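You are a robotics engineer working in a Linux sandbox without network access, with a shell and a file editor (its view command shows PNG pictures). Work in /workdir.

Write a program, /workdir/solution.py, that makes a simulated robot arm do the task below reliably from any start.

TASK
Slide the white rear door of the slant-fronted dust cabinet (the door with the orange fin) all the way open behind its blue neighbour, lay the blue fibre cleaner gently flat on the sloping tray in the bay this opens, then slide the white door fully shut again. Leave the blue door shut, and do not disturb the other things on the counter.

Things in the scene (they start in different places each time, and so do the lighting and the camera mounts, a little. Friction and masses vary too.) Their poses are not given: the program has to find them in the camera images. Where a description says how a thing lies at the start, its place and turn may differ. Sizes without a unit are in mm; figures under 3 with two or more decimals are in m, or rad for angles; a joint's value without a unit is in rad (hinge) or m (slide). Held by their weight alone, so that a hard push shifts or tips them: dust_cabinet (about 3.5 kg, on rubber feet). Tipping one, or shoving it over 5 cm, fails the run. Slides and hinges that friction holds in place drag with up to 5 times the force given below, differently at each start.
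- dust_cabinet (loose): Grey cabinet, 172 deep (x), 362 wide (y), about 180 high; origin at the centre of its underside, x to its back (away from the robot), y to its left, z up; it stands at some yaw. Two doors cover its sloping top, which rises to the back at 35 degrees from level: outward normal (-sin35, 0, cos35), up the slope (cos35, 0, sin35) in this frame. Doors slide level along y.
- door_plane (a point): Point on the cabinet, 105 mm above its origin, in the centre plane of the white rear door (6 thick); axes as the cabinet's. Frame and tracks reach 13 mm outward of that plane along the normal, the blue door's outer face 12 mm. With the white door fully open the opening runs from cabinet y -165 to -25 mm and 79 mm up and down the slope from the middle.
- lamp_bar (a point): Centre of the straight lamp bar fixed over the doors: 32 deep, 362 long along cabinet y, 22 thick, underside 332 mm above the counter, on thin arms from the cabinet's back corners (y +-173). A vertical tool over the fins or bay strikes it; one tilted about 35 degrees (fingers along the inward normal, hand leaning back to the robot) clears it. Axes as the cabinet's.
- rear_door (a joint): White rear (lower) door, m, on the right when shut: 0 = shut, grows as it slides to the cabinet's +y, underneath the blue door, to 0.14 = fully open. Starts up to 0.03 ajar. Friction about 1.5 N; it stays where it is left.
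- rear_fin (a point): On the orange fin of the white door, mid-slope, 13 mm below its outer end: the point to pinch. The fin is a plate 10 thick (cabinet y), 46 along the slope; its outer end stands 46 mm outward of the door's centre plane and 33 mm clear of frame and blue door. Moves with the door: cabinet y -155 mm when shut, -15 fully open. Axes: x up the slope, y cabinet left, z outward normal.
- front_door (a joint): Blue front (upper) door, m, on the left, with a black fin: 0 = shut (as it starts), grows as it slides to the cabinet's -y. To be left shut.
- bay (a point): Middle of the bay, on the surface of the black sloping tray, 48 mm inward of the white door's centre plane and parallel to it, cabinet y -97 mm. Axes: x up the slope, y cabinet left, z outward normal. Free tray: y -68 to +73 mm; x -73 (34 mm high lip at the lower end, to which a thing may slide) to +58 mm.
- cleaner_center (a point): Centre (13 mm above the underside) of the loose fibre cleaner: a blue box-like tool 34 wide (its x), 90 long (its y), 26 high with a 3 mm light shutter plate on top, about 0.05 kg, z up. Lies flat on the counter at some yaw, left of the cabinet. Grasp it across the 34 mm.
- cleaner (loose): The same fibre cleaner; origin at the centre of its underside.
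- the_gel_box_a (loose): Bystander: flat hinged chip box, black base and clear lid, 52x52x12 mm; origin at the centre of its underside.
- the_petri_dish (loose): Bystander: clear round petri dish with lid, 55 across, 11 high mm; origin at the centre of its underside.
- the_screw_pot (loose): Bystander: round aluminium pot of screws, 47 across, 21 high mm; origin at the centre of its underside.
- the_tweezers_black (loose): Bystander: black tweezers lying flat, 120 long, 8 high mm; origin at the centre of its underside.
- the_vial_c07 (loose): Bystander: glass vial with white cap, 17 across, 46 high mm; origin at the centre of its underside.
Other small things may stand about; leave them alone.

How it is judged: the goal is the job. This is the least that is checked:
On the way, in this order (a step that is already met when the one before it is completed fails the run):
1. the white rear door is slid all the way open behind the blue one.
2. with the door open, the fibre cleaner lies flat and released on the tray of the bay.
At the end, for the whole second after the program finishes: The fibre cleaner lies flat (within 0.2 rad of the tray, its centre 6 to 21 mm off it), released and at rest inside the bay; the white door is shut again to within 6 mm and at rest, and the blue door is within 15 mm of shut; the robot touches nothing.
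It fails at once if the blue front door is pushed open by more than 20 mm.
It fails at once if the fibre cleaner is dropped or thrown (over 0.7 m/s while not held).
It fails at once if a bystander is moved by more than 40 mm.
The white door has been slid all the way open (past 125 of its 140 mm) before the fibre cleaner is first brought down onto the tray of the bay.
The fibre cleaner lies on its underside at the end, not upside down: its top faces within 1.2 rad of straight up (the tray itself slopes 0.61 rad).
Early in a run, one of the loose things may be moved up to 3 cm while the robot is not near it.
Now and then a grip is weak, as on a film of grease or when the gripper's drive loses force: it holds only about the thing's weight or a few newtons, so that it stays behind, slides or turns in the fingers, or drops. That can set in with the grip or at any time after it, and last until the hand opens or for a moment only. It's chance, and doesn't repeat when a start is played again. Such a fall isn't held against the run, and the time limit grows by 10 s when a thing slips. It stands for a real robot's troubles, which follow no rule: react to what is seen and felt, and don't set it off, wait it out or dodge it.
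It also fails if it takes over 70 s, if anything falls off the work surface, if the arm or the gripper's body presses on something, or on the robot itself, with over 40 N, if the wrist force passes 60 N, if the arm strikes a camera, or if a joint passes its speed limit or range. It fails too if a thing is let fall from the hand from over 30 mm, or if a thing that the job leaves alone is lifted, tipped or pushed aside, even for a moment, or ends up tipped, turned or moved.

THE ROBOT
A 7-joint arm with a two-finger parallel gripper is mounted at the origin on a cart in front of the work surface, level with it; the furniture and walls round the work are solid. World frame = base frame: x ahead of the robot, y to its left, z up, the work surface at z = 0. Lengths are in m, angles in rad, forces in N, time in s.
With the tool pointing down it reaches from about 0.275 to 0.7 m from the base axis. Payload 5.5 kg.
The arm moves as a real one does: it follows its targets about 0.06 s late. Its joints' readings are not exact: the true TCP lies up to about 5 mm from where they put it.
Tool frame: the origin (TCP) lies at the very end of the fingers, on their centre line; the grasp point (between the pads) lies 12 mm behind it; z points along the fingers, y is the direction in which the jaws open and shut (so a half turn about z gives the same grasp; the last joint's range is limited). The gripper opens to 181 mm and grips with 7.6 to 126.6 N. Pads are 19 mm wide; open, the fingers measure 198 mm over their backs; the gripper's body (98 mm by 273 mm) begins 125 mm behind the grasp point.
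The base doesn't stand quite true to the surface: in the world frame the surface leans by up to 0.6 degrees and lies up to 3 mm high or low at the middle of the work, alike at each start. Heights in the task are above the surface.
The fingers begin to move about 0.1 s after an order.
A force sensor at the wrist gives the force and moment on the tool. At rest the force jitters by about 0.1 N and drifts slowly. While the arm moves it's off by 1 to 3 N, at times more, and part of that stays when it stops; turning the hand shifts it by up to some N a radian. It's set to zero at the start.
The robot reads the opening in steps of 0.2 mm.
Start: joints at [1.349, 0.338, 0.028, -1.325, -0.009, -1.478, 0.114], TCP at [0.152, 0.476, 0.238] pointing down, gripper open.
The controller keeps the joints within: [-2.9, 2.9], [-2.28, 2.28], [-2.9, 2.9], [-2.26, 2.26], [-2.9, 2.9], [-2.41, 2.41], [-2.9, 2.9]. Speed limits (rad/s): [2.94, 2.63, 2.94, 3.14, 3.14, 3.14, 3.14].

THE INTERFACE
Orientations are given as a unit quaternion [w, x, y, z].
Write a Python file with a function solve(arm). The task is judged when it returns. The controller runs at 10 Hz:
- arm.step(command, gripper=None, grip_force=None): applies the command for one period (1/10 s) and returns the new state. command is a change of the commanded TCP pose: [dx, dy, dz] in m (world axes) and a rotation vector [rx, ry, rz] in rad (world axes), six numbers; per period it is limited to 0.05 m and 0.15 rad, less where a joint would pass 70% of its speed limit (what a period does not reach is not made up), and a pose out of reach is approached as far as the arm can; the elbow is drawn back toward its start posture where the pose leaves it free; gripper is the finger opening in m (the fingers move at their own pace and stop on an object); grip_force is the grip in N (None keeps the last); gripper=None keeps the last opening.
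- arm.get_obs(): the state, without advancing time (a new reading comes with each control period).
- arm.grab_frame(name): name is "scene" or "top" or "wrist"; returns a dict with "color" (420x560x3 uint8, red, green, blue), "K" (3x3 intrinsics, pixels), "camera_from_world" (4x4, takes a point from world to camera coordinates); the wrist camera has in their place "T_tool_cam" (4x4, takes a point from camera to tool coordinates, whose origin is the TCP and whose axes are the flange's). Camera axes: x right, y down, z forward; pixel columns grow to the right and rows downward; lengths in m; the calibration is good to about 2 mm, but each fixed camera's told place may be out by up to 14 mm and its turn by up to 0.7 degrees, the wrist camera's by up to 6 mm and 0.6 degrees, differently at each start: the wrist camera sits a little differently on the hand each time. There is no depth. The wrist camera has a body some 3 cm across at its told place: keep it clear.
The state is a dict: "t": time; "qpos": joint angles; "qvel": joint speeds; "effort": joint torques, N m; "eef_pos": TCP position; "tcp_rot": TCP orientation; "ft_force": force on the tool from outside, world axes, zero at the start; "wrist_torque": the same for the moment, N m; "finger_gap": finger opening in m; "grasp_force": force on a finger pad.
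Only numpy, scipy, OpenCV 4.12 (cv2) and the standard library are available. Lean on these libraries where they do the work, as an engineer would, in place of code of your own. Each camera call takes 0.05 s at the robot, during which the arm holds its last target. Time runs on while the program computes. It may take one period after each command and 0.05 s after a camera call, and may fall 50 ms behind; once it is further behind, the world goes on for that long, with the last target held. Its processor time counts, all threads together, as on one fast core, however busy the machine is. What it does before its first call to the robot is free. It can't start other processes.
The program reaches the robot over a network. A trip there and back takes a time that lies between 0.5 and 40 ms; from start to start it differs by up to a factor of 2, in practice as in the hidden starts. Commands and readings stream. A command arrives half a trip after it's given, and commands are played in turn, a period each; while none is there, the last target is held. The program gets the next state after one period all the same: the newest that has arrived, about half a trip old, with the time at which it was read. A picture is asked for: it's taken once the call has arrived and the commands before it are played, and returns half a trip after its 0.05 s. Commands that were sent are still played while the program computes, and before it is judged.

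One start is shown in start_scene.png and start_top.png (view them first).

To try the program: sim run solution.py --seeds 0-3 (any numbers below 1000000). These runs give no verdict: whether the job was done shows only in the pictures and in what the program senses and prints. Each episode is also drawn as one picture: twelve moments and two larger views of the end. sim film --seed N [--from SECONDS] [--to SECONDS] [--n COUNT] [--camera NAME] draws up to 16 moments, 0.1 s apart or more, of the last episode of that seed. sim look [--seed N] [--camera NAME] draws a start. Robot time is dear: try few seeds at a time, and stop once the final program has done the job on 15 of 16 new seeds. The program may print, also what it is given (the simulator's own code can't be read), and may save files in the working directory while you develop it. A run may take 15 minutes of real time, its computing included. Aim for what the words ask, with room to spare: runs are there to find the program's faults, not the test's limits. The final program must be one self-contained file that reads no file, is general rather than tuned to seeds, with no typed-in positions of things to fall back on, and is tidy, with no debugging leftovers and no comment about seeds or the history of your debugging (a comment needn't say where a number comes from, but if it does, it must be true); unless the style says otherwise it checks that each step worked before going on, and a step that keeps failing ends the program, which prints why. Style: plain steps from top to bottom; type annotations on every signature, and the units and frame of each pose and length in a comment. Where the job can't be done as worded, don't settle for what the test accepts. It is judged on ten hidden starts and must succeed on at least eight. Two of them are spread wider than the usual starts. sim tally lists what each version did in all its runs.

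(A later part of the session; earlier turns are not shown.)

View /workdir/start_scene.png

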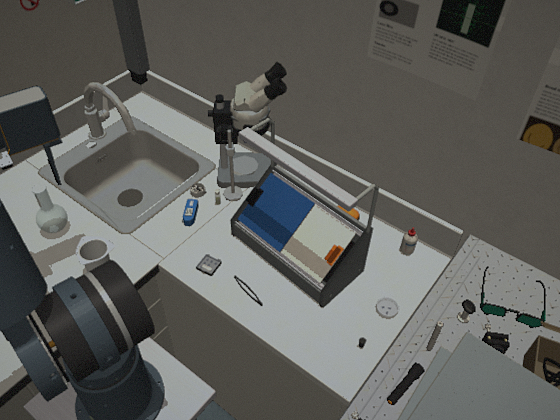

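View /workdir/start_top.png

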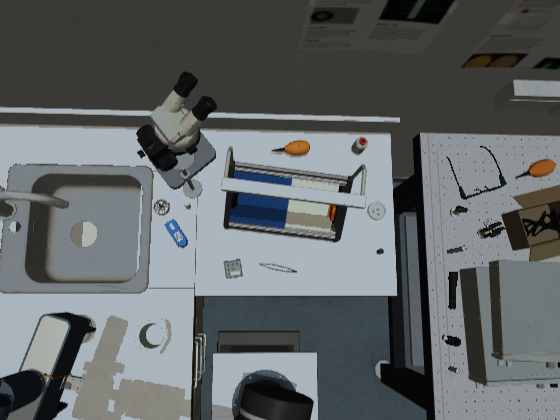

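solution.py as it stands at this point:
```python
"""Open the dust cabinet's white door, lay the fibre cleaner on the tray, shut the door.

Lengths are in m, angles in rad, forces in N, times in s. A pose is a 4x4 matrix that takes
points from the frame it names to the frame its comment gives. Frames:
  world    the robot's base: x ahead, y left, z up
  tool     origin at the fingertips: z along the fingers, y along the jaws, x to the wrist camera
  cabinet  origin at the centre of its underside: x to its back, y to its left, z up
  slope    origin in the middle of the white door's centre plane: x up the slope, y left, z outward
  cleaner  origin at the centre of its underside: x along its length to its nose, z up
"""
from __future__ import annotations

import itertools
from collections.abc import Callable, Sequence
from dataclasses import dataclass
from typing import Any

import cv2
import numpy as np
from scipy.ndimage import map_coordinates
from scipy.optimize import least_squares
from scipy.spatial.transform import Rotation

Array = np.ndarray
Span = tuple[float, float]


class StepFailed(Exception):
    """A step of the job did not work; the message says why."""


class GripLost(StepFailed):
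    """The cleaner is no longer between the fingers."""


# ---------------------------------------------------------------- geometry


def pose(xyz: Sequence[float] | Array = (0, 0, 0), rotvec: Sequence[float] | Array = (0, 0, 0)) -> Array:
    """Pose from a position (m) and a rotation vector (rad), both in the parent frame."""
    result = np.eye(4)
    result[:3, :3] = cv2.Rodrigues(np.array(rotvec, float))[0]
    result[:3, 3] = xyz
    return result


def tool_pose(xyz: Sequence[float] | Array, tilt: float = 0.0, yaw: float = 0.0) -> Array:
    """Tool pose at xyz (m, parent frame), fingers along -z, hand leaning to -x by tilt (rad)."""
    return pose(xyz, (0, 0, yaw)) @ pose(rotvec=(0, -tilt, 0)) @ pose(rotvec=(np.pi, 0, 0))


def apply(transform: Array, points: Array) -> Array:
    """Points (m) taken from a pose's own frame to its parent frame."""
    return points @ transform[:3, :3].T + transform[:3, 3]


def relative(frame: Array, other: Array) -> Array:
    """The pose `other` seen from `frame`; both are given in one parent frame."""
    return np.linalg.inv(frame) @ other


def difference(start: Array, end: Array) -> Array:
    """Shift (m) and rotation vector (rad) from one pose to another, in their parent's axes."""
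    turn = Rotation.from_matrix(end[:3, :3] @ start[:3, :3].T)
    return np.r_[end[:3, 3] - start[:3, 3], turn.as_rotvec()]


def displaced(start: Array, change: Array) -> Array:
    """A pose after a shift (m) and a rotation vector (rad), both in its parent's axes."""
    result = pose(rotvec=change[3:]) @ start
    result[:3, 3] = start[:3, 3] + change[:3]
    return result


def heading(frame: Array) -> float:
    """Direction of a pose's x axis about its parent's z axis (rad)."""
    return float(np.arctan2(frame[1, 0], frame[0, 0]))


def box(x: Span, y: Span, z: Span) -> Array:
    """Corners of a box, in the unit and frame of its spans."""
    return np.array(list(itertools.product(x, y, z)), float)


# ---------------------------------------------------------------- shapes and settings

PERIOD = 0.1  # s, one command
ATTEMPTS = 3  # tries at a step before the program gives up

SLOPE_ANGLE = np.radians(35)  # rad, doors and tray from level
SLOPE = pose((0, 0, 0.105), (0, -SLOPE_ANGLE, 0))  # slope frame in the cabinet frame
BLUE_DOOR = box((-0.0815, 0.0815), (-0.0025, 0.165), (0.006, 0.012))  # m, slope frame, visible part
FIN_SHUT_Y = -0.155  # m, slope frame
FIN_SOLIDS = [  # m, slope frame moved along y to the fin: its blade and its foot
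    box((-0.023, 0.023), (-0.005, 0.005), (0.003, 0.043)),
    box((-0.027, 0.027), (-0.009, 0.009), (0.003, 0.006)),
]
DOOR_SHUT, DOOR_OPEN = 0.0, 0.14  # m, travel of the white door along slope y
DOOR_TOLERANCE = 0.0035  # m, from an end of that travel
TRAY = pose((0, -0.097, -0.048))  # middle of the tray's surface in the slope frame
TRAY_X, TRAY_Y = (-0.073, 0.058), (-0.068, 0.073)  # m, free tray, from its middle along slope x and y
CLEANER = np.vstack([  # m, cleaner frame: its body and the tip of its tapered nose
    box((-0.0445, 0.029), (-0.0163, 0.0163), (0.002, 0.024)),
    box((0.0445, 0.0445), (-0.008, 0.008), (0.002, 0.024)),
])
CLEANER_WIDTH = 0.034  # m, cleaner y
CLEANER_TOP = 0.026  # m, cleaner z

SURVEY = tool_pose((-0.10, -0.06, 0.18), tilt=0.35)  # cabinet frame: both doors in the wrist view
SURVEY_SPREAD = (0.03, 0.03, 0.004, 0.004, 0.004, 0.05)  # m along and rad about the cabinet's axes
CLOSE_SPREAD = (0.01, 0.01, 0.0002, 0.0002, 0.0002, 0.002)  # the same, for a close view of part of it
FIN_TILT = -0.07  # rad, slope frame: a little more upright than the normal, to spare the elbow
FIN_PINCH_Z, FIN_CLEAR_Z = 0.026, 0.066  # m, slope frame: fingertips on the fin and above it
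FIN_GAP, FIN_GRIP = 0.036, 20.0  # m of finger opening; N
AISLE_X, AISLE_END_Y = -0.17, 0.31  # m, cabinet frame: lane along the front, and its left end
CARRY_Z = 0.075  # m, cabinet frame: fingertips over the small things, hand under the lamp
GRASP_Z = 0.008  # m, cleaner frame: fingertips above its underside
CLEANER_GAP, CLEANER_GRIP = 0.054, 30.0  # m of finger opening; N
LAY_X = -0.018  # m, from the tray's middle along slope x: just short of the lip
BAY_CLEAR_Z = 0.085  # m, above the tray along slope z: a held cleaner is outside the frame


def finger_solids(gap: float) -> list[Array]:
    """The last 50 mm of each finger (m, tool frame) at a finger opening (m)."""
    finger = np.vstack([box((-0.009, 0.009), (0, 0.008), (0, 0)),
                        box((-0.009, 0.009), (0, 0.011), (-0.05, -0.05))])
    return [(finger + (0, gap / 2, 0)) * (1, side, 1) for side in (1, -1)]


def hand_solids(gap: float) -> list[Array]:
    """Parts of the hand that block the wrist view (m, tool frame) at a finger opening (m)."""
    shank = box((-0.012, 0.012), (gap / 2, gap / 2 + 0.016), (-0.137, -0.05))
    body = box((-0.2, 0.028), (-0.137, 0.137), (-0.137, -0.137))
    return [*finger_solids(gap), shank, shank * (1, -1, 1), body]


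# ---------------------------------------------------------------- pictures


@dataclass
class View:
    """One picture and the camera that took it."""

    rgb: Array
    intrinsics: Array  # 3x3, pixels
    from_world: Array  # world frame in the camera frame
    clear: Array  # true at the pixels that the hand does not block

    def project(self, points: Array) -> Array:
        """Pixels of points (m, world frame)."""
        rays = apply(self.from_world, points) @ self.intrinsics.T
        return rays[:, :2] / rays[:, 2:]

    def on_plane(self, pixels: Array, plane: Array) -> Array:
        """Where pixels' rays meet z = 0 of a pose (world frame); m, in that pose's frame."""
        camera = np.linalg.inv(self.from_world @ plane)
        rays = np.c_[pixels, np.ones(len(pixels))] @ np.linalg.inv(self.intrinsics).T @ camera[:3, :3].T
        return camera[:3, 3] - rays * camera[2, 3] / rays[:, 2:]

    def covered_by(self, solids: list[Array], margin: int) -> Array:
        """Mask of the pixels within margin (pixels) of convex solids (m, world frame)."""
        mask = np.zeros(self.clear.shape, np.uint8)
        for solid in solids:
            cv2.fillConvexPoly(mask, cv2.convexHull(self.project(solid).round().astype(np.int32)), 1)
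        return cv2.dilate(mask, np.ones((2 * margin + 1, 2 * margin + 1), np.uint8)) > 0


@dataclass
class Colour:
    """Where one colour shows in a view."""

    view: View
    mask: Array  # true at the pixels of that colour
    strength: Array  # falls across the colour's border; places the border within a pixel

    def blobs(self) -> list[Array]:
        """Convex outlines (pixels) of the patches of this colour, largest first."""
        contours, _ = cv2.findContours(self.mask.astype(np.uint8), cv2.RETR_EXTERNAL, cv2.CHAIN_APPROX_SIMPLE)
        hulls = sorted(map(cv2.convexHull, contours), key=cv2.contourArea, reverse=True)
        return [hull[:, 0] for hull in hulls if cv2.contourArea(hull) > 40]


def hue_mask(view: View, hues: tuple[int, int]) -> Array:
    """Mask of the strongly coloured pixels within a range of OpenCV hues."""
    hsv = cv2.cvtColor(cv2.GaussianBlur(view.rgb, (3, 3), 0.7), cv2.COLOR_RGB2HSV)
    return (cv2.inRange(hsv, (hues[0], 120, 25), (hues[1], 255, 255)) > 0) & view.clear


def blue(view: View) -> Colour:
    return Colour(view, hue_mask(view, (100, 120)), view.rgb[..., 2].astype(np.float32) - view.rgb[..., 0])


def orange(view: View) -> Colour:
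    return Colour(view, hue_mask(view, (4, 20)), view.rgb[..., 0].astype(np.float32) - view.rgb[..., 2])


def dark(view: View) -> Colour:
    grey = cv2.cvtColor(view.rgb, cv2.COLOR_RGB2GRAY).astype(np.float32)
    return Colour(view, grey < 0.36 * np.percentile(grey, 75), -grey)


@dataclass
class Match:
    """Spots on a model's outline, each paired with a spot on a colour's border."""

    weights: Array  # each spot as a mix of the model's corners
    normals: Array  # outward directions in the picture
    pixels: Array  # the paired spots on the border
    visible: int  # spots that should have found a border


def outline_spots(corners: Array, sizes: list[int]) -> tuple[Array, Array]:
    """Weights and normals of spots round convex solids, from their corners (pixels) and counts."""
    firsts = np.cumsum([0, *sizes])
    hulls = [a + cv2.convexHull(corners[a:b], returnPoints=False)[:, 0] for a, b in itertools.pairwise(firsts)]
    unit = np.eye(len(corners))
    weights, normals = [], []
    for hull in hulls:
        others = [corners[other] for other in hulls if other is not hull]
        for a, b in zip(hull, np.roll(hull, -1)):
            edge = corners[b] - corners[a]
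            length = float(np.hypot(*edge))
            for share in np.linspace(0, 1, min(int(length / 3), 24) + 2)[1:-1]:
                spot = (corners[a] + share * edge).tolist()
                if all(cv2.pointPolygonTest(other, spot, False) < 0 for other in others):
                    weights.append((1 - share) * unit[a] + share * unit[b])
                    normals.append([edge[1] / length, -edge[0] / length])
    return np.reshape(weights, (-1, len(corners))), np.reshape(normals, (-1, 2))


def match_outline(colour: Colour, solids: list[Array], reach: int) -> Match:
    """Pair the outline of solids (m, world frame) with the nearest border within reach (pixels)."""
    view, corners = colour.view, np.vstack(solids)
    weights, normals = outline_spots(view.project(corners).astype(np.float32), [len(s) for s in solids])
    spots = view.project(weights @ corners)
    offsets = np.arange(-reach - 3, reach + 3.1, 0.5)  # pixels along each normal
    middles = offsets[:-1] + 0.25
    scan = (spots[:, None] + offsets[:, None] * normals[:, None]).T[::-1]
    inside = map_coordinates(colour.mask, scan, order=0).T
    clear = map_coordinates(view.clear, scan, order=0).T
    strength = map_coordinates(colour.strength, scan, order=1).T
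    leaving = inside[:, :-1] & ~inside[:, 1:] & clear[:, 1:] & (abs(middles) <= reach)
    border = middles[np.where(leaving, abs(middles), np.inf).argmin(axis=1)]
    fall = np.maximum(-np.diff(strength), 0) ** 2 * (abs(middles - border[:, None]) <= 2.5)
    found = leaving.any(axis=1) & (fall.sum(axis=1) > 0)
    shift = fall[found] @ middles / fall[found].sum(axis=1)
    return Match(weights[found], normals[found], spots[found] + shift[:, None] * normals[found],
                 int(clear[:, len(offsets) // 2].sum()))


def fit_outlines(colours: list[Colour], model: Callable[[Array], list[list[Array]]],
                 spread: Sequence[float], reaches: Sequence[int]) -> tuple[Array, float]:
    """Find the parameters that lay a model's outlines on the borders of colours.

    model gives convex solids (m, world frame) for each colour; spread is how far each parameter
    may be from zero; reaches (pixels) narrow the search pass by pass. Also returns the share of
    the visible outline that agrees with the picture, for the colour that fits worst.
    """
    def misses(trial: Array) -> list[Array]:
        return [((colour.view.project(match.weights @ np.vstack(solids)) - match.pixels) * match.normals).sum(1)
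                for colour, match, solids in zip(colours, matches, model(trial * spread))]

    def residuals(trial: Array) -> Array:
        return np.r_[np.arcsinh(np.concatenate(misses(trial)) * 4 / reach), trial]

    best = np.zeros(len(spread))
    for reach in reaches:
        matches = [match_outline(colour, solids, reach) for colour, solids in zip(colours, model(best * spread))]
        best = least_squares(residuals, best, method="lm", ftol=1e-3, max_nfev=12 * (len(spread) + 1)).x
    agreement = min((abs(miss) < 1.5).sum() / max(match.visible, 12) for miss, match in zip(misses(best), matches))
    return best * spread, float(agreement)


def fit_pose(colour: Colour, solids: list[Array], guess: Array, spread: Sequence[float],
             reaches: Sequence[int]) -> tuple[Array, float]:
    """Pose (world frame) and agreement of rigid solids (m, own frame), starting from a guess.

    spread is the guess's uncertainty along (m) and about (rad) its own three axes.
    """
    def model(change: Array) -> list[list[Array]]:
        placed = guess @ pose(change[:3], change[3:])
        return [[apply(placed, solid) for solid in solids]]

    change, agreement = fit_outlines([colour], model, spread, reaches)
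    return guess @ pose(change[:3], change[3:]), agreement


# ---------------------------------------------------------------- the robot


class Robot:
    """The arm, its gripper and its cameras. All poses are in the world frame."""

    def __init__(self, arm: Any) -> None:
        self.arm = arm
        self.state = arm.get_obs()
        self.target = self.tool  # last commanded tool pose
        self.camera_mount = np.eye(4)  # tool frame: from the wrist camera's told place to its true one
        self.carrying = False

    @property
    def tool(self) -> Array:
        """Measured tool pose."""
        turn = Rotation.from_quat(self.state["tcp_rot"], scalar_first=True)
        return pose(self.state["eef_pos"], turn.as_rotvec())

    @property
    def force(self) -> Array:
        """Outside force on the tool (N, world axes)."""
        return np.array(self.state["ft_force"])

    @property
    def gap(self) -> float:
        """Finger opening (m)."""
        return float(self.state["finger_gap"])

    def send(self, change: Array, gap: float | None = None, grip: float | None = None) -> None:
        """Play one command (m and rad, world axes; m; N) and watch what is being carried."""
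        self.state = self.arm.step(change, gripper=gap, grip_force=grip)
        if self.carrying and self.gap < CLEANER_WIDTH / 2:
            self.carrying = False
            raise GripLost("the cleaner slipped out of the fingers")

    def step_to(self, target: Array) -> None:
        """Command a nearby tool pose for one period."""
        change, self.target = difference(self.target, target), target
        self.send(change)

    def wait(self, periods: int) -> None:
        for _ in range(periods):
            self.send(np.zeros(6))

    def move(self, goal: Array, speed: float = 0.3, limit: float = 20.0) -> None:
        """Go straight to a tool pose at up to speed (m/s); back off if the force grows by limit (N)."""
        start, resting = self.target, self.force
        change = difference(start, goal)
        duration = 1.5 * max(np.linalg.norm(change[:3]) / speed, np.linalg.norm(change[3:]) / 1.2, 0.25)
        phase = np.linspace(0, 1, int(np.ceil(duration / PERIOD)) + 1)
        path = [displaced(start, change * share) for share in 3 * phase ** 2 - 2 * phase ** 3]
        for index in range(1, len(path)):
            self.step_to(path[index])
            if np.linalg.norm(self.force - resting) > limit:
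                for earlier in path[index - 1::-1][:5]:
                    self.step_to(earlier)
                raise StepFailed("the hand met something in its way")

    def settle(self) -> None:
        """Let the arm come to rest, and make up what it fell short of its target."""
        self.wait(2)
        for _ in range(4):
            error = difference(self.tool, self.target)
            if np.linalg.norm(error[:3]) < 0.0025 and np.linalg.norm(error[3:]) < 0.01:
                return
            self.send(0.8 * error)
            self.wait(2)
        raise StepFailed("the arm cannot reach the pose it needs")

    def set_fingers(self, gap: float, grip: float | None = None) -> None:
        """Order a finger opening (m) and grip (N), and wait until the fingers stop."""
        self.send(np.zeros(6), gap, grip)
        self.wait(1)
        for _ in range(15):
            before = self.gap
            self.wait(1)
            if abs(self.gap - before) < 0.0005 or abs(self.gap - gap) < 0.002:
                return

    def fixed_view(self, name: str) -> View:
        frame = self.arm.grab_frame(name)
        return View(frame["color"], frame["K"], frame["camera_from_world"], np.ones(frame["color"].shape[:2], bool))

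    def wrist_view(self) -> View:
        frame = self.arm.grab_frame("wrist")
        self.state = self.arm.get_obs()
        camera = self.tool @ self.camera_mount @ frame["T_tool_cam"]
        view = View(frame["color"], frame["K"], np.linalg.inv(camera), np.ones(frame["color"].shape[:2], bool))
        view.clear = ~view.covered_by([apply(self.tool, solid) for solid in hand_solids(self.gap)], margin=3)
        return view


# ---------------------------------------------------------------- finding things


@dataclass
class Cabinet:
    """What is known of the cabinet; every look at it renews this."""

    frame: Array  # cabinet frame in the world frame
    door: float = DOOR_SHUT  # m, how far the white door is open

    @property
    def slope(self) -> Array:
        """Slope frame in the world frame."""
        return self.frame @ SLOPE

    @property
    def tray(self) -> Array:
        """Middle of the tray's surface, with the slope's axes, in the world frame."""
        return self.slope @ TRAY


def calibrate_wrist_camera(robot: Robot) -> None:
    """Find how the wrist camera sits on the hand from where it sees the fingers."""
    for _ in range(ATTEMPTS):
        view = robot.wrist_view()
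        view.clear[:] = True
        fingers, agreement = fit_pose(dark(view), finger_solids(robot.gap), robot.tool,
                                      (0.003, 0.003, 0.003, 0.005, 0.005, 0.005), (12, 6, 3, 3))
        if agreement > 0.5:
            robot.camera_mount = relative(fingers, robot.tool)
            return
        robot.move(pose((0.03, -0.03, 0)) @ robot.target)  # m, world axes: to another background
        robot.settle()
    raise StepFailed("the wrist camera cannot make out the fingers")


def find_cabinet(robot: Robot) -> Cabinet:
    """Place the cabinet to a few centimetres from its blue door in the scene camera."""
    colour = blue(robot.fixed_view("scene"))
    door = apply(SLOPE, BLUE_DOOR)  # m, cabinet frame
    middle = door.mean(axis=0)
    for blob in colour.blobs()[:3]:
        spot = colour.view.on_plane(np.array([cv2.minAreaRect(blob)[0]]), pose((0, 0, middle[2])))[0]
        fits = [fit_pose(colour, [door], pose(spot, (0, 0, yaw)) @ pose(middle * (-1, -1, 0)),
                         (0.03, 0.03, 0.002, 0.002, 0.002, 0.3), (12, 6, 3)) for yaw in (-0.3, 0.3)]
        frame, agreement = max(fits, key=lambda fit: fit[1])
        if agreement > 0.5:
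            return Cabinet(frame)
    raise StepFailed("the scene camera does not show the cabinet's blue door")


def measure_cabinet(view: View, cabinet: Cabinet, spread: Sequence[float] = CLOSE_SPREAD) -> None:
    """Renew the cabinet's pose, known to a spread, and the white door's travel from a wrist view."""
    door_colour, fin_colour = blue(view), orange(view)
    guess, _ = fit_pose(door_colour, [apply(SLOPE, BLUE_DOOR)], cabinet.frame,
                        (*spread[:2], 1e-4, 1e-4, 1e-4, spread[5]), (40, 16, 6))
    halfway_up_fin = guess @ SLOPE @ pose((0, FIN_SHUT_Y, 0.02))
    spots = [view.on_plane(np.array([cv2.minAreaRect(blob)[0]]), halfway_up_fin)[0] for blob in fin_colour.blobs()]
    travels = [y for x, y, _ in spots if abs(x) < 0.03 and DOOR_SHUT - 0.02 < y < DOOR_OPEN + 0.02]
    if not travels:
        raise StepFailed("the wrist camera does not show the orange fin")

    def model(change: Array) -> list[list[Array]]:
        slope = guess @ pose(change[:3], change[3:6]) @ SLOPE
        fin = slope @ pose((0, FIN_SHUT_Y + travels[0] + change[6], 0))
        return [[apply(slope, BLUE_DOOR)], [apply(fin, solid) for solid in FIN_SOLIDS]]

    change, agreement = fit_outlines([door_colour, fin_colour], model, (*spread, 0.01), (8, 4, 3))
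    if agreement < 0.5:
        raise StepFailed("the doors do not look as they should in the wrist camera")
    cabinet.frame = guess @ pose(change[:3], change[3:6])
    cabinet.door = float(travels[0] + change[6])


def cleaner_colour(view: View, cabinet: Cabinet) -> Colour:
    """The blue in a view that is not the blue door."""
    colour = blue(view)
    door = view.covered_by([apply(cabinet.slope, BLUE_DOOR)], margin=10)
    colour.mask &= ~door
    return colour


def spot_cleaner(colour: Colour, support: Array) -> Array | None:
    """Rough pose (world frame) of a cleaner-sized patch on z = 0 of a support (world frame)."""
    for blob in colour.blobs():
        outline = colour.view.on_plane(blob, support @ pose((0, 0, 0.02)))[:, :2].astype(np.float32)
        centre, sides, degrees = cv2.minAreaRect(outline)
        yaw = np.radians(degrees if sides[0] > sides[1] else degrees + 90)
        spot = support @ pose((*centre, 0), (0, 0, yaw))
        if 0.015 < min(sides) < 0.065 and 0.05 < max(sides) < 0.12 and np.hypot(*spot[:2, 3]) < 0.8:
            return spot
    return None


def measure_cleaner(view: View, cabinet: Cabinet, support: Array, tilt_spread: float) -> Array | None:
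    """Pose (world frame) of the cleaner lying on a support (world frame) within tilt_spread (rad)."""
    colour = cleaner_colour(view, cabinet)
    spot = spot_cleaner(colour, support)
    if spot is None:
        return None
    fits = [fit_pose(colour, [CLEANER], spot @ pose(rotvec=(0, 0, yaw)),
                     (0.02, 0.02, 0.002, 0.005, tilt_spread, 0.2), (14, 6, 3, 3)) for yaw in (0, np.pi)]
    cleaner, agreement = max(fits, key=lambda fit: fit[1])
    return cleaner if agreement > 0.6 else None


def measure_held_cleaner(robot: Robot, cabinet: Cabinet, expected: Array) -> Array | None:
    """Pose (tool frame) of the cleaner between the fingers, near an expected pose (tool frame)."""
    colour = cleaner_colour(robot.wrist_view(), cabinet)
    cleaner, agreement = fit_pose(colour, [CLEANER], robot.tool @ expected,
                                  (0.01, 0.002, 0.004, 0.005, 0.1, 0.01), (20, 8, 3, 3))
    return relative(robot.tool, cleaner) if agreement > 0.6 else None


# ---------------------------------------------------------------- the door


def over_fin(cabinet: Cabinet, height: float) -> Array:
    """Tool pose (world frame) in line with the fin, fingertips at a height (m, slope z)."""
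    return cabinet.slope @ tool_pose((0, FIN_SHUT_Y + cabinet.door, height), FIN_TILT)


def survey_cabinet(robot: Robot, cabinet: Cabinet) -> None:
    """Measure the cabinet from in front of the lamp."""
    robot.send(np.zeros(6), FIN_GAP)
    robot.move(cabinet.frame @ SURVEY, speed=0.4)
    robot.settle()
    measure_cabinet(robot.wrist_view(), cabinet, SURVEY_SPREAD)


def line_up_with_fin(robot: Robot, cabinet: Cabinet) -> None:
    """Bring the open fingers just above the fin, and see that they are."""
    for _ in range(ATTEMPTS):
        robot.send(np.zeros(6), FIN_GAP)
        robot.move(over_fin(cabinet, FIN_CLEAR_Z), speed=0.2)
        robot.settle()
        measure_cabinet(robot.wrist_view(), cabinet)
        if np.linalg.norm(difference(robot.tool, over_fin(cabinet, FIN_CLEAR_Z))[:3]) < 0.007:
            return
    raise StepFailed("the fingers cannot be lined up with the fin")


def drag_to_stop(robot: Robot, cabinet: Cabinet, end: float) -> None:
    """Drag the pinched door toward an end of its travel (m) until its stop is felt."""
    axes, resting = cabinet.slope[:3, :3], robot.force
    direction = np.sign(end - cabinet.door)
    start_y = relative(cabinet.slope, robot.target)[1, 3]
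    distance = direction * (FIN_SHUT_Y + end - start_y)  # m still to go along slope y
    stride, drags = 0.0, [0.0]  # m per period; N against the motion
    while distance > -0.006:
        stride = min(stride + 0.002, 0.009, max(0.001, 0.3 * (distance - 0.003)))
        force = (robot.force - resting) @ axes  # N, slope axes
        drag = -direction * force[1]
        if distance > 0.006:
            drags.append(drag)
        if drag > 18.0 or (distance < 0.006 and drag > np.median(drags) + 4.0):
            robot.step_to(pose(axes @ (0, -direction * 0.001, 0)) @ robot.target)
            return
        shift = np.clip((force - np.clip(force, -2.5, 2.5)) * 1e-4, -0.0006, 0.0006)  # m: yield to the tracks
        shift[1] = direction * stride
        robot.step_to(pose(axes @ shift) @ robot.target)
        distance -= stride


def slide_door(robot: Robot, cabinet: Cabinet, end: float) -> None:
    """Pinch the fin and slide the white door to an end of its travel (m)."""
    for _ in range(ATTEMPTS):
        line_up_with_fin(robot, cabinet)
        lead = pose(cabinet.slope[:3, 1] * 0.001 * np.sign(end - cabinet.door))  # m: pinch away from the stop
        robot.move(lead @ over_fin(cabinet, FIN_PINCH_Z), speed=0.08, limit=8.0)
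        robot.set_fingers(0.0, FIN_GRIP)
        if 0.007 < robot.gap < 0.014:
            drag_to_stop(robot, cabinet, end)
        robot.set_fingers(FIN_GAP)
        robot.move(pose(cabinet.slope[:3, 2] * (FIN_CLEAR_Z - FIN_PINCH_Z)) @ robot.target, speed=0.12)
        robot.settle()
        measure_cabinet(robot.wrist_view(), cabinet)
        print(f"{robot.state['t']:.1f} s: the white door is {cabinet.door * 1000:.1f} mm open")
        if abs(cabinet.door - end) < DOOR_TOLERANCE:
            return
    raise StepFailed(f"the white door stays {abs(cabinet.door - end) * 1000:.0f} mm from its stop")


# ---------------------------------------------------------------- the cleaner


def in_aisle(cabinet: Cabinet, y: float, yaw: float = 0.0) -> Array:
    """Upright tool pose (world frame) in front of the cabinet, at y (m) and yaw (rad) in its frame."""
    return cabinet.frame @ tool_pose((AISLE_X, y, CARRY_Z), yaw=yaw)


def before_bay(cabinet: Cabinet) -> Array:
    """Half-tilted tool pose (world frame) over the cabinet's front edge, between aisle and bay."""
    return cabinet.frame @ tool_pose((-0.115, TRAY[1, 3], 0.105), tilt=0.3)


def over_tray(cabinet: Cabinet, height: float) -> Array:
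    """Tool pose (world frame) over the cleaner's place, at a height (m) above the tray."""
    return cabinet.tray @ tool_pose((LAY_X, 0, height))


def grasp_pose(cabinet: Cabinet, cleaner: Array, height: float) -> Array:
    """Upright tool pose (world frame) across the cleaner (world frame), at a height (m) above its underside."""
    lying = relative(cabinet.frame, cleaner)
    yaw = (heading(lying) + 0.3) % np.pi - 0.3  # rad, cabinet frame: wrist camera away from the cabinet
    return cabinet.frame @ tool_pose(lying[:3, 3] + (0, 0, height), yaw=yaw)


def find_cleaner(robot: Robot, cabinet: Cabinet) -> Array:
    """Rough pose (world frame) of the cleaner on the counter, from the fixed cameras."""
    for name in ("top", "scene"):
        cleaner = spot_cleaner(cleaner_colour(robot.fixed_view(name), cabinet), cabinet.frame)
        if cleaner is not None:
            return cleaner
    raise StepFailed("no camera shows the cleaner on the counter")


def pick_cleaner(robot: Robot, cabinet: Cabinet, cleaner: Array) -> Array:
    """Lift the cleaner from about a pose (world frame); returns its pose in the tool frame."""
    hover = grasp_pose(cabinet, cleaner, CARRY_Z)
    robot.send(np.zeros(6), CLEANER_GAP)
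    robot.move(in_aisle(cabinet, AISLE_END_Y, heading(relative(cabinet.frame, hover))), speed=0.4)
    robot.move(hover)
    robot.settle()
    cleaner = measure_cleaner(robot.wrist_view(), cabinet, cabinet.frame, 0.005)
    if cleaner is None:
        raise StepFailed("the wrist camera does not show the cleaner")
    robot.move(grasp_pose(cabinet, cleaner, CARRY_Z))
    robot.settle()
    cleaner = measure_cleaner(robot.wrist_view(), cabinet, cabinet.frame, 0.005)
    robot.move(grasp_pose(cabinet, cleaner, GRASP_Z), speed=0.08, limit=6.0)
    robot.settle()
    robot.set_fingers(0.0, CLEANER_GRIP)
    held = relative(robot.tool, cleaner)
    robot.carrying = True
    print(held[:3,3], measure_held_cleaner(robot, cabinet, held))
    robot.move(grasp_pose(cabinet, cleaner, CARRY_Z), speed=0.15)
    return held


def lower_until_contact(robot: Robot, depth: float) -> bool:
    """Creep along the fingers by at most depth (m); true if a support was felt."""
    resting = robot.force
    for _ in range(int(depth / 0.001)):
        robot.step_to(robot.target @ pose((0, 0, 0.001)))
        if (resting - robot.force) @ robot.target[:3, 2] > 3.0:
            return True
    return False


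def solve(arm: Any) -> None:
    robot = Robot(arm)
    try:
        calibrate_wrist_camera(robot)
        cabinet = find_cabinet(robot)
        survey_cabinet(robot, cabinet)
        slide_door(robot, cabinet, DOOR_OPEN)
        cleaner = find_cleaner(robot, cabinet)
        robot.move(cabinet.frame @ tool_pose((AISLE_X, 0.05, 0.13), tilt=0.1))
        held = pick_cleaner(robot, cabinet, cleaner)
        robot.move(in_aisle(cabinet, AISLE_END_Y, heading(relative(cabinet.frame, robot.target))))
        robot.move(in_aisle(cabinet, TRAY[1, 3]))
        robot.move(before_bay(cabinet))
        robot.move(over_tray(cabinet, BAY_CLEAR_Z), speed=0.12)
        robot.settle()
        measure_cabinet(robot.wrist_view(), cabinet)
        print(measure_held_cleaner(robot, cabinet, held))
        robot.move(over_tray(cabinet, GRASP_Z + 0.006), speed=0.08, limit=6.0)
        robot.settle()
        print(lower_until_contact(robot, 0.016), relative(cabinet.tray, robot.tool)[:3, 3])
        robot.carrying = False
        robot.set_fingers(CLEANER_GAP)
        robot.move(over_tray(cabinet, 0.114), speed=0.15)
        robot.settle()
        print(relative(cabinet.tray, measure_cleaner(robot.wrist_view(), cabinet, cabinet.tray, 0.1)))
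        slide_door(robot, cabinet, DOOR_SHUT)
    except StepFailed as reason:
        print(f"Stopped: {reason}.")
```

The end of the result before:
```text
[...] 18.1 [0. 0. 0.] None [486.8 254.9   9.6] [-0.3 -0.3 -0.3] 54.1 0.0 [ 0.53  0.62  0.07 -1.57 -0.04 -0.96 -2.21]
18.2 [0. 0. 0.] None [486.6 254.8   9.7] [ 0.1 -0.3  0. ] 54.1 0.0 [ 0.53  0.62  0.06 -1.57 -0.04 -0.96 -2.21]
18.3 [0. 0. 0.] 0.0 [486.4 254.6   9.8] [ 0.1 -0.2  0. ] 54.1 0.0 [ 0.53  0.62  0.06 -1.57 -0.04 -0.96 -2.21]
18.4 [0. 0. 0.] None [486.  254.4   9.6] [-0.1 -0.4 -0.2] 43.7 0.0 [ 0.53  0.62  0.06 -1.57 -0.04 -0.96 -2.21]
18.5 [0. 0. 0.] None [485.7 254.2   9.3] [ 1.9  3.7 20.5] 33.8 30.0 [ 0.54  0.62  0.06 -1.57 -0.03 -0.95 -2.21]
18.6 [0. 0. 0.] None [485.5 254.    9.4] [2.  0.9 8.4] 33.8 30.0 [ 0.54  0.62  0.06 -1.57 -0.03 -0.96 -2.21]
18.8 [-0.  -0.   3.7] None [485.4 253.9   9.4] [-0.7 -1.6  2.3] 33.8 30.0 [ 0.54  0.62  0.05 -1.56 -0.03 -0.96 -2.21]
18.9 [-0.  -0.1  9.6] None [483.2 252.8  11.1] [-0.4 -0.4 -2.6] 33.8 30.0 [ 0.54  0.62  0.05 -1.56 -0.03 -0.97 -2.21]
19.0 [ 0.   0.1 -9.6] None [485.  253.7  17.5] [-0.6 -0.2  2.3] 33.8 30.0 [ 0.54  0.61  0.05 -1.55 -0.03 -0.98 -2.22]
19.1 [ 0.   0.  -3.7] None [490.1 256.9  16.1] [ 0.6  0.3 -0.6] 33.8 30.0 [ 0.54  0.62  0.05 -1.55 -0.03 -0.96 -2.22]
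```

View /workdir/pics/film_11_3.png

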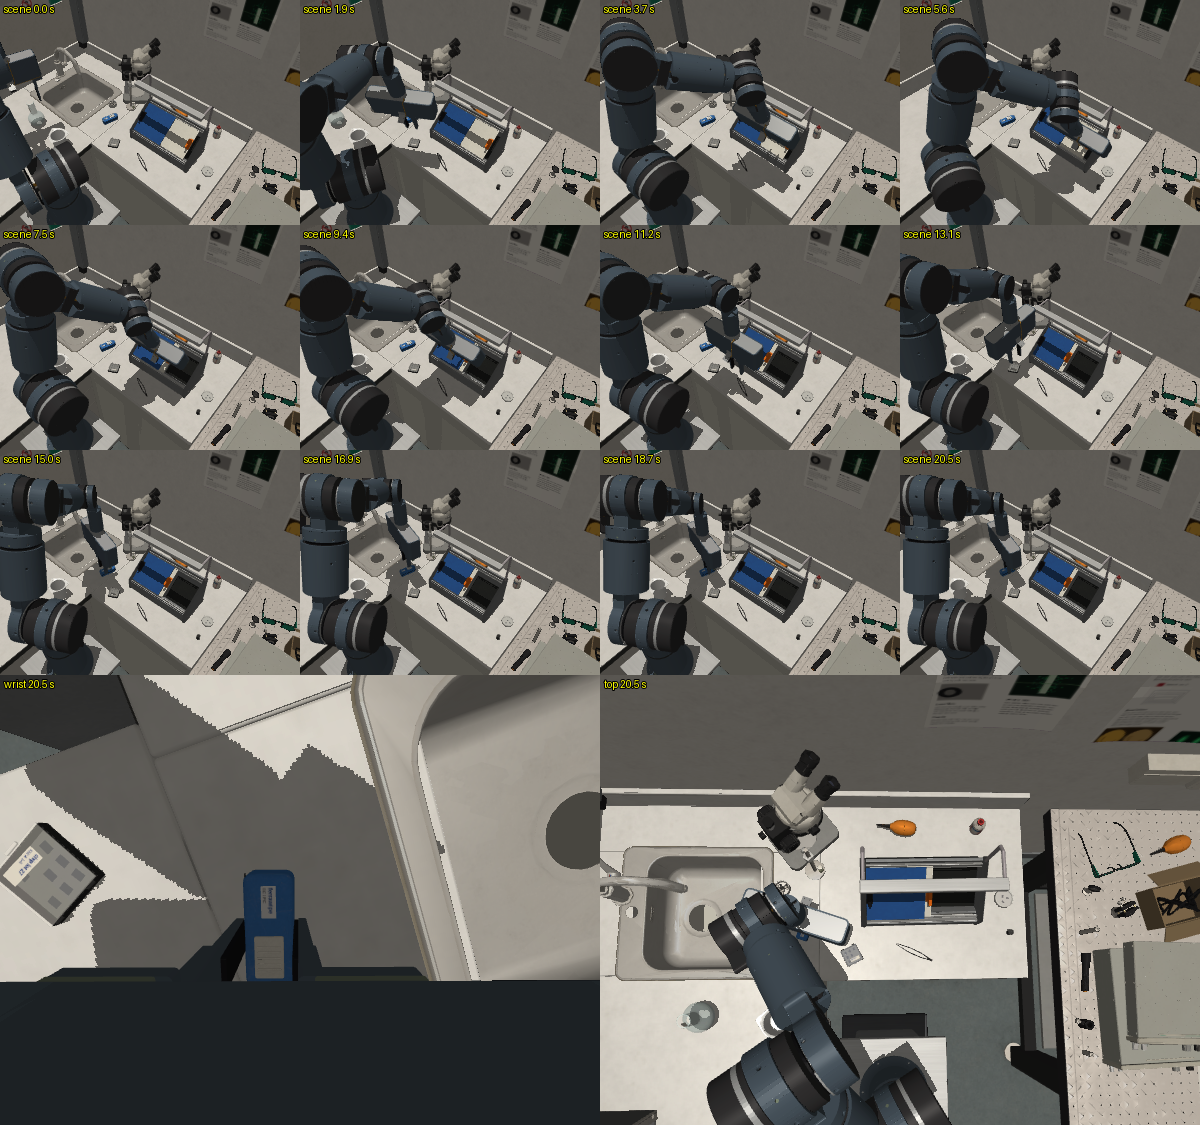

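```bash
cd /workdir; python3 - <<'E'
s=open('solution.py').read()
def rep(a,b):
    global s
    assert s.count(a)==1,a
    s=s.replace(a,b)
rep('FIN_GAP, FIN_GRIP = 0.036, 20.0','FIN_GAP, FIN_GRIP = 0.036, 10.0')
rep('CLEANER_GAP, CLEANER_GRIP = 0.054, 30.0  # m of finger opening; N','CLEANER_GAP, CLEANER_GRIP = 0.050, 20.0  # m of finger opening; N\nLIGHT_GRIP = 8.0  # N: lets the cleaner pivot flat when one end touches down first')
rep('CLEANER_TOP = 0.026  # m, cleaner z','SHUTTER = box((0.002, 0.020), (-0.006, 0.006), (0.029, 0.029))  # m, cleaner frame: middle of the light plate')
rep('''    def move(self, goal: Array, speed: float = 0.3, limit: float = 20.0) -> None:
        """Go straight to a tool pose at up to speed (m/s); back off if the force grows by limit (N)."""
        start, resting = self.target, self.force
''','''    def move(self, goal: Array, speed: float = 0.3, limit: float = 25.0) -> None:
        """Go straight to a tool pose at up to speed (m/s); back off if the force passes limit (N)."""
        start = self.target
''')
rep("/ 1.2, 0.25)","/ 1.4, 0.25)")
rep("np.linalg.norm(self.force - resting) > limit","np.linalg.norm(self.force) > limit")
rep("< 0.0025 and np","< 0.003 and np")
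rep('''        """Let the arm come to rest, and make up what it fell short of its target."""
        self.wait(2)''','''        """Let the arm come to rest, and make up what it fell short of its target."""
        self.wait(3)''')
rep("self.send(0.8 * error)\n            self.wait(2)","self.send(0.8 * error)\n            self.wait(3)")
rep('''    cleaner, agreement = max(fits, key=lambda fit: fit[1])
    return cleaner if agreement > 0.6 else None
''','''    cleaner, agreement = max(fits, key=lambda fit: fit[1])
    if agreement < 0.6:
        return None
    plates = [view.covered_by([apply(cleaner, SHUTTER * (end, 1, 1))], margin=0) for end in (1, -1)]
    if all(colour.mask[plate].mean() > 0.6 for plate in plates):
        raise StepFailed("the cleaner does not lie on its underside")
    return cleaner
''')
i=s.index('def line_up_with_fin')
s=s[:i]+'''def line_up_with_fin(robot: Robot, cabinet: Cabinet) -> None:
    """Bring the open fingers just above the fin, and see that they are."""
    for _ in range(ATTEMPTS):
        robot.send(np.zeros(6), FIN_GAP)
        robot.move(over_fin(cabinet, FIN_CLEAR_Z), speed=0.2)
        robot.settle()
        measure_cabinet(robot.wrist_view(), cabinet)
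        if np.linalg.norm(difference(robot.target, over_fin(cabinet, FIN_CLEAR_Z))[:3]) < 0.008:
            return
        survey_cabinet(robot, cabinet)
    raise StepFailed("the fingers cannot be lined up with the fin")


def drag_to_stop(robot: Robot, cabinet: Cabinet, end: float, unloaded: Array) -> None:
    """Drag the pinched door toward an end of its travel (m) until its stop is felt.

    unloaded is what the force sensor read before the pinch (N, world axes).
    """
    axes = cabinet.slope[:3, :3]
    direction = np.sign(end - cabinet.door)
    stride, drags = 0.0, [0.0]  # m per period; N against the motion
    for _ in range(60):
        distance = direction * (FIN_SHUT_Y + end - relative(cabinet.slope, robot.tool)[1, 3])  # m to the stop
        force = (robot.force - unloaded) @ axes  # N, slope axes
        drag = -direction * force[1]
        if distance > 0.008:
            drags.append(drag)
        if distance < -0.008 or drag > (18.0 if distance > 0.008 else np.median(drags) + 4.0):
            break
        stride = min(stride + 0.002, 0.009, max(0.001, 0.25 * (distance - stride - 0.002)))
        shift = np.clip((force - np.clip(force, -1.5, 1.5)) * 5e-5, -0.0005, 0.0005)  # m: yield to the tracks
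        shift[1] = direction * stride
        robot.step_to(pose(axes @ shift) @ robot.target)
    robot.step_to(pose(axes @ (0, -direction * 0.001, 0)) @ robot.target)
    print('stop', distance, drag, np.median(drags))


def slide_door(robot: Robot, cabinet: Cabinet, end: float) -> None:
    """Pinch the fin and slide the white door to an end of its travel (m)."""
    for _ in range(ATTEMPTS):
        line_up_with_fin(robot, cabinet)
        lead = pose(cabinet.slope[:3, 1] * 0.001 * np.sign(end - cabinet.door))  # m: pinch away from the stop
        robot.move(lead @ over_fin(cabinet, FIN_PINCH_Z), speed=0.08, limit=8.0)
        robot.wait(2)
        unloaded = robot.force
        robot.set_fingers(0.0, FIN_GRIP)
        if 0.007 < robot.gap < 0.014:
            drag_to_stop(robot, cabinet, end, unloaded)
        robot.set_fingers(FIN_GAP)
        robot.move(pose(cabinet.slope[:3, 2] * (FIN_CLEAR_Z - FIN_PINCH_Z)) @ robot.target, speed=0.12)
        robot.wait(3)
        measure_cabinet(robot.wrist_view(), cabinet)
        print(f"{robot.state['t']:.1f} s: the white door is {cabinet.door * 1000:.1f} mm open")
        if abs(cabinet.door - end) < DOOR_TOLERANCE:
            return
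    raise StepFailed(f"the white door stays {abs(cabinet.door - end) * 1000:.0f} mm from its stop")


# ---------------------------------------------------------------- the cleaner


def in_aisle(cabinet: Cabinet, y: float, yaw: float = 0.0) -> Array:
    """Upright tool pose (world frame) in front of the cabinet, at y (m) and yaw (rad) in its frame."""
    return cabinet.frame @ tool_pose((AISLE_X, y, CARRY_Z), yaw=yaw)


def before_bay(cabinet: Cabinet) -> Array:
    """Half-tilted tool pose (world frame) over the cabinet's front edge, between aisle and bay."""
    return cabinet.frame @ tool_pose((-0.115, TRAY[1, 3], 0.105), tilt=0.3)


def grasp_pose(cabinet: Cabinet, cleaner: Array, height: float) -> Array:
    """Upright tool pose (world frame) across the cleaner (world frame), at a height (m) above its underside."""
    lying = relative(cabinet.frame, cleaner)
    yaw = (heading(lying) + 0.5) % np.pi - 0.5  # rad, cabinet frame: wrist camera away from the cabinet
    return cabinet.frame @ tool_pose(lying[:3, 3] + (0, 0, height), yaw=yaw)


def go_by_aisle(robot: Robot, cabinet: Cabinet, goal: Array) -> None:
    """Go to an upright tool pose (world frame); the long hand turns at the aisle's end, clear of the lamp."""
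    here, there = relative(cabinet.frame, robot.target), relative(cabinet.frame, goal)
    robot.move(in_aisle(cabinet, AISLE_END_Y, heading(here)), speed=0.4)
    robot.move(in_aisle(cabinet, AISLE_END_Y, heading(there)))
    robot.move(goal)


def find_cleaner(robot: Robot, cabinet: Cabinet) -> Array:
    """Rough pose (world frame) of the cleaner on the counter, from the fixed cameras."""
    for name in ("top", "scene"):
        cleaner = spot_cleaner(cleaner_colour(robot.fixed_view(name), cabinet), cabinet.frame)
        if cleaner is not None:
            return cleaner
    raise StepFailed("no camera shows the cleaner on the counter")


def pick_cleaner(robot: Robot, cabinet: Cabinet, cleaner: Array) -> Array:
    """Lift the cleaner from about a pose (world frame); returns its pose in the tool frame."""
    robot.send(np.zeros(6), CLEANER_GAP)
    go_by_aisle(robot, cabinet, grasp_pose(cabinet, cleaner, CARRY_Z))
    robot.settle()
    cleaner = measure_cleaner(robot.wrist_view(), cabinet, cabinet.frame, 0.005)
    if cleaner is None:
        raise StepFailed("the wrist camera does not show the cleaner")
    robot.move(grasp_pose(cabinet, cleaner, CARRY_Z))
    robot.settle()
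    cleaner = measure_cleaner(robot.wrist_view(), cabinet, cabinet.frame, 0.005)
    robot.move(grasp_pose(cabinet, cleaner, GRASP_Z), speed=0.08, limit=6.0)
    robot.settle()
    robot.set_fingers(0.0, CLEANER_GRIP)
    held = relative(robot.tool, cleaner)
    robot.carrying = True
    print(held[:3,3], measure_held_cleaner(robot, cabinet, held)[:3,3])
    robot.move(grasp_pose(cabinet, cleaner, CARRY_Z), speed=0.15)
    return held


def lower_until_contact(robot: Robot, depth: float) -> bool:
    """Creep along the fingers by at most depth (m); true if a support was felt."""
    resting = robot.force
    for _ in range(int(depth / 0.001)):
        robot.step_to(robot.target @ pose((0, 0, 0.001)))
        if (resting - robot.force) @ robot.target[:3, 2] > 3.0:
            return True
    return False


def over_tray(cabinet: Cabinet, height: float) -> Array:
    """Tool pose (world frame) over the cleaner's place, at a height (m) above the tray."""
    return cabinet.tray @ tool_pose((LAY_X, 0, height))


def solve(arm: Any) -> None:
    robot = Robot(arm)
    try:
        calibrate_wrist_camera(robot)
        cabinet = find_cabinet(robot)
        survey_cabinet(robot, cabinet)
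        slide_door(robot, cabinet, DOOR_OPEN)
        cleaner = find_cleaner(robot, cabinet)
        robot.move(cabinet.frame @ tool_pose((AISLE_X, 0.05, 0.13), tilt=0.1))
        held = pick_cleaner(robot, cabinet, cleaner)
        robot.fixed_view("scene")
        go_by_aisle(robot, cabinet, in_aisle(cabinet, TRAY[1, 3]))
        robot.fixed_view("scene")
        robot.move(before_bay(cabinet))
        robot.move(over_tray(cabinet, BAY_CLEAR_Z), speed=0.12)
        robot.settle()
        print(measure_held_cleaner(robot, cabinet, held))
        robot.move(over_tray(cabinet, GRASP_Z + 0.006), speed=0.08, limit=6.0)
        robot.send(np.zeros(6), 0.0, LIGHT_GRIP)
        robot.settle()
        print(lower_until_contact(robot, 0.016), relative(cabinet.tray, robot.tool)[:3, 3])
        robot.carrying = False
        robot.set_fingers(CLEANER_GAP)
        robot.fixed_view("scene")
        robot.fixed_view("top")
        robot.move(over_tray(cabinet, 0.114), speed=0.15)
        robot.settle()
        print(relative(cabinet.tray, measure_cleaner(robot.wrist_view(), cabinet, cabinet.tray, 0.1)))
        slide_door(robot, cabinet, DOOR_SHUT)
    except StepFailed as reason:
        print(f"Stopped: {reason}.")
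'''
open('solution.py','w').write(s)
E
sim run dev/wrap.py --seeds 3-4
```

```text
seed 3: ran (34.66 s)
  peaks (forces smoothed over 0.04 s; joint_speed as a share of its limit): {'wrist_N': 17.37, 'joint_speed': 0.42}
  printed:
    stop -0.002351989306968602 15.020163402634138 4.781434644105259
    10.3 s: the white door is 142.4 mm open
    [0.0001 0.0001 0.0082] [0.0002 0.0005 0.0063]
    [[ 0.9999 -0.0001  0.0146  0.0014]
     [-0.0001 -1.     -0.0036  0.0007]
     [ 0.0146  0.0036 -0.9999  0.0041]
     [ 0.      0.      0.      1.    ]]
    True [-0.0177  0.      0.0081]
    [[ 0.9962 -0.0018  0.087  -0.0284]
     [ 0.0012  1.      0.006  -0.0001]
     [-0.087  -0.0058  0.9962  0.0031]
     [ 0.      0.      0.      1.    ]]
    stop 0.002133115061115548 10.702451453090978 4.666373827331022
    33.2 s: the white door is 1.5 mm open
    log 53420 q4min -2.027 q7 -1.25 0.91 cab [ 0.5757 -0.097   0.0009  0.0069 -0.0006  0.021   0.0235] shift [-0.003  -0.0002  0.0006]
seed 4: ran (36.65 s)
  peaks (forces smoothed over 0.04 s; joint_speed as a share of its limit): {'wrist_N': 28.44, 'joint_speed': 0.37}
  printed:
    stop -0.008566839488292604 7.2968668991021195 7.14990281251464
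    10.9 s: the white door is 138.1 mm open
    [0.0011 0.0001 0.0074] [ 0.0012 -0.0003  0.0081]
    [[-0.9934 -0.0002 -0.115   0.0048]
     [-0.0003  1.      0.0001  0.0003]
     [ 0.115   0.0001 -0.9934  0.0046]
     [ 0.      0.      0.      1.    ]]
    True [-0.0177  0.0002  0.0041]
    [[-0.9968 -0.0051 -0.0797 -0.0137]
     [ 0.0047 -1.      0.0046  0.0003]
     [-0.0798  0.0042  0.9968  0.0032]
     [ 0.      0.      0.      1.    ]]
    stop -0.008465238846141754 7.630315461977685 7.59005936608145
    35.2 s: the white door is 3.0 mm open
    log 45605 q4min -2.065 q7 -0.55 1.12 cab [ 0.6267 -0.0755  0.0016  0.0027  0.0011 -0.1298  0.0158] shift [-0.0044 -0.0025 -0.0051]
seed 3 drawn, picture: /workdir/pics/film_13_3.png
seed 4 drawn, picture: /workdir/pics/film_13_4.png
2 run
```

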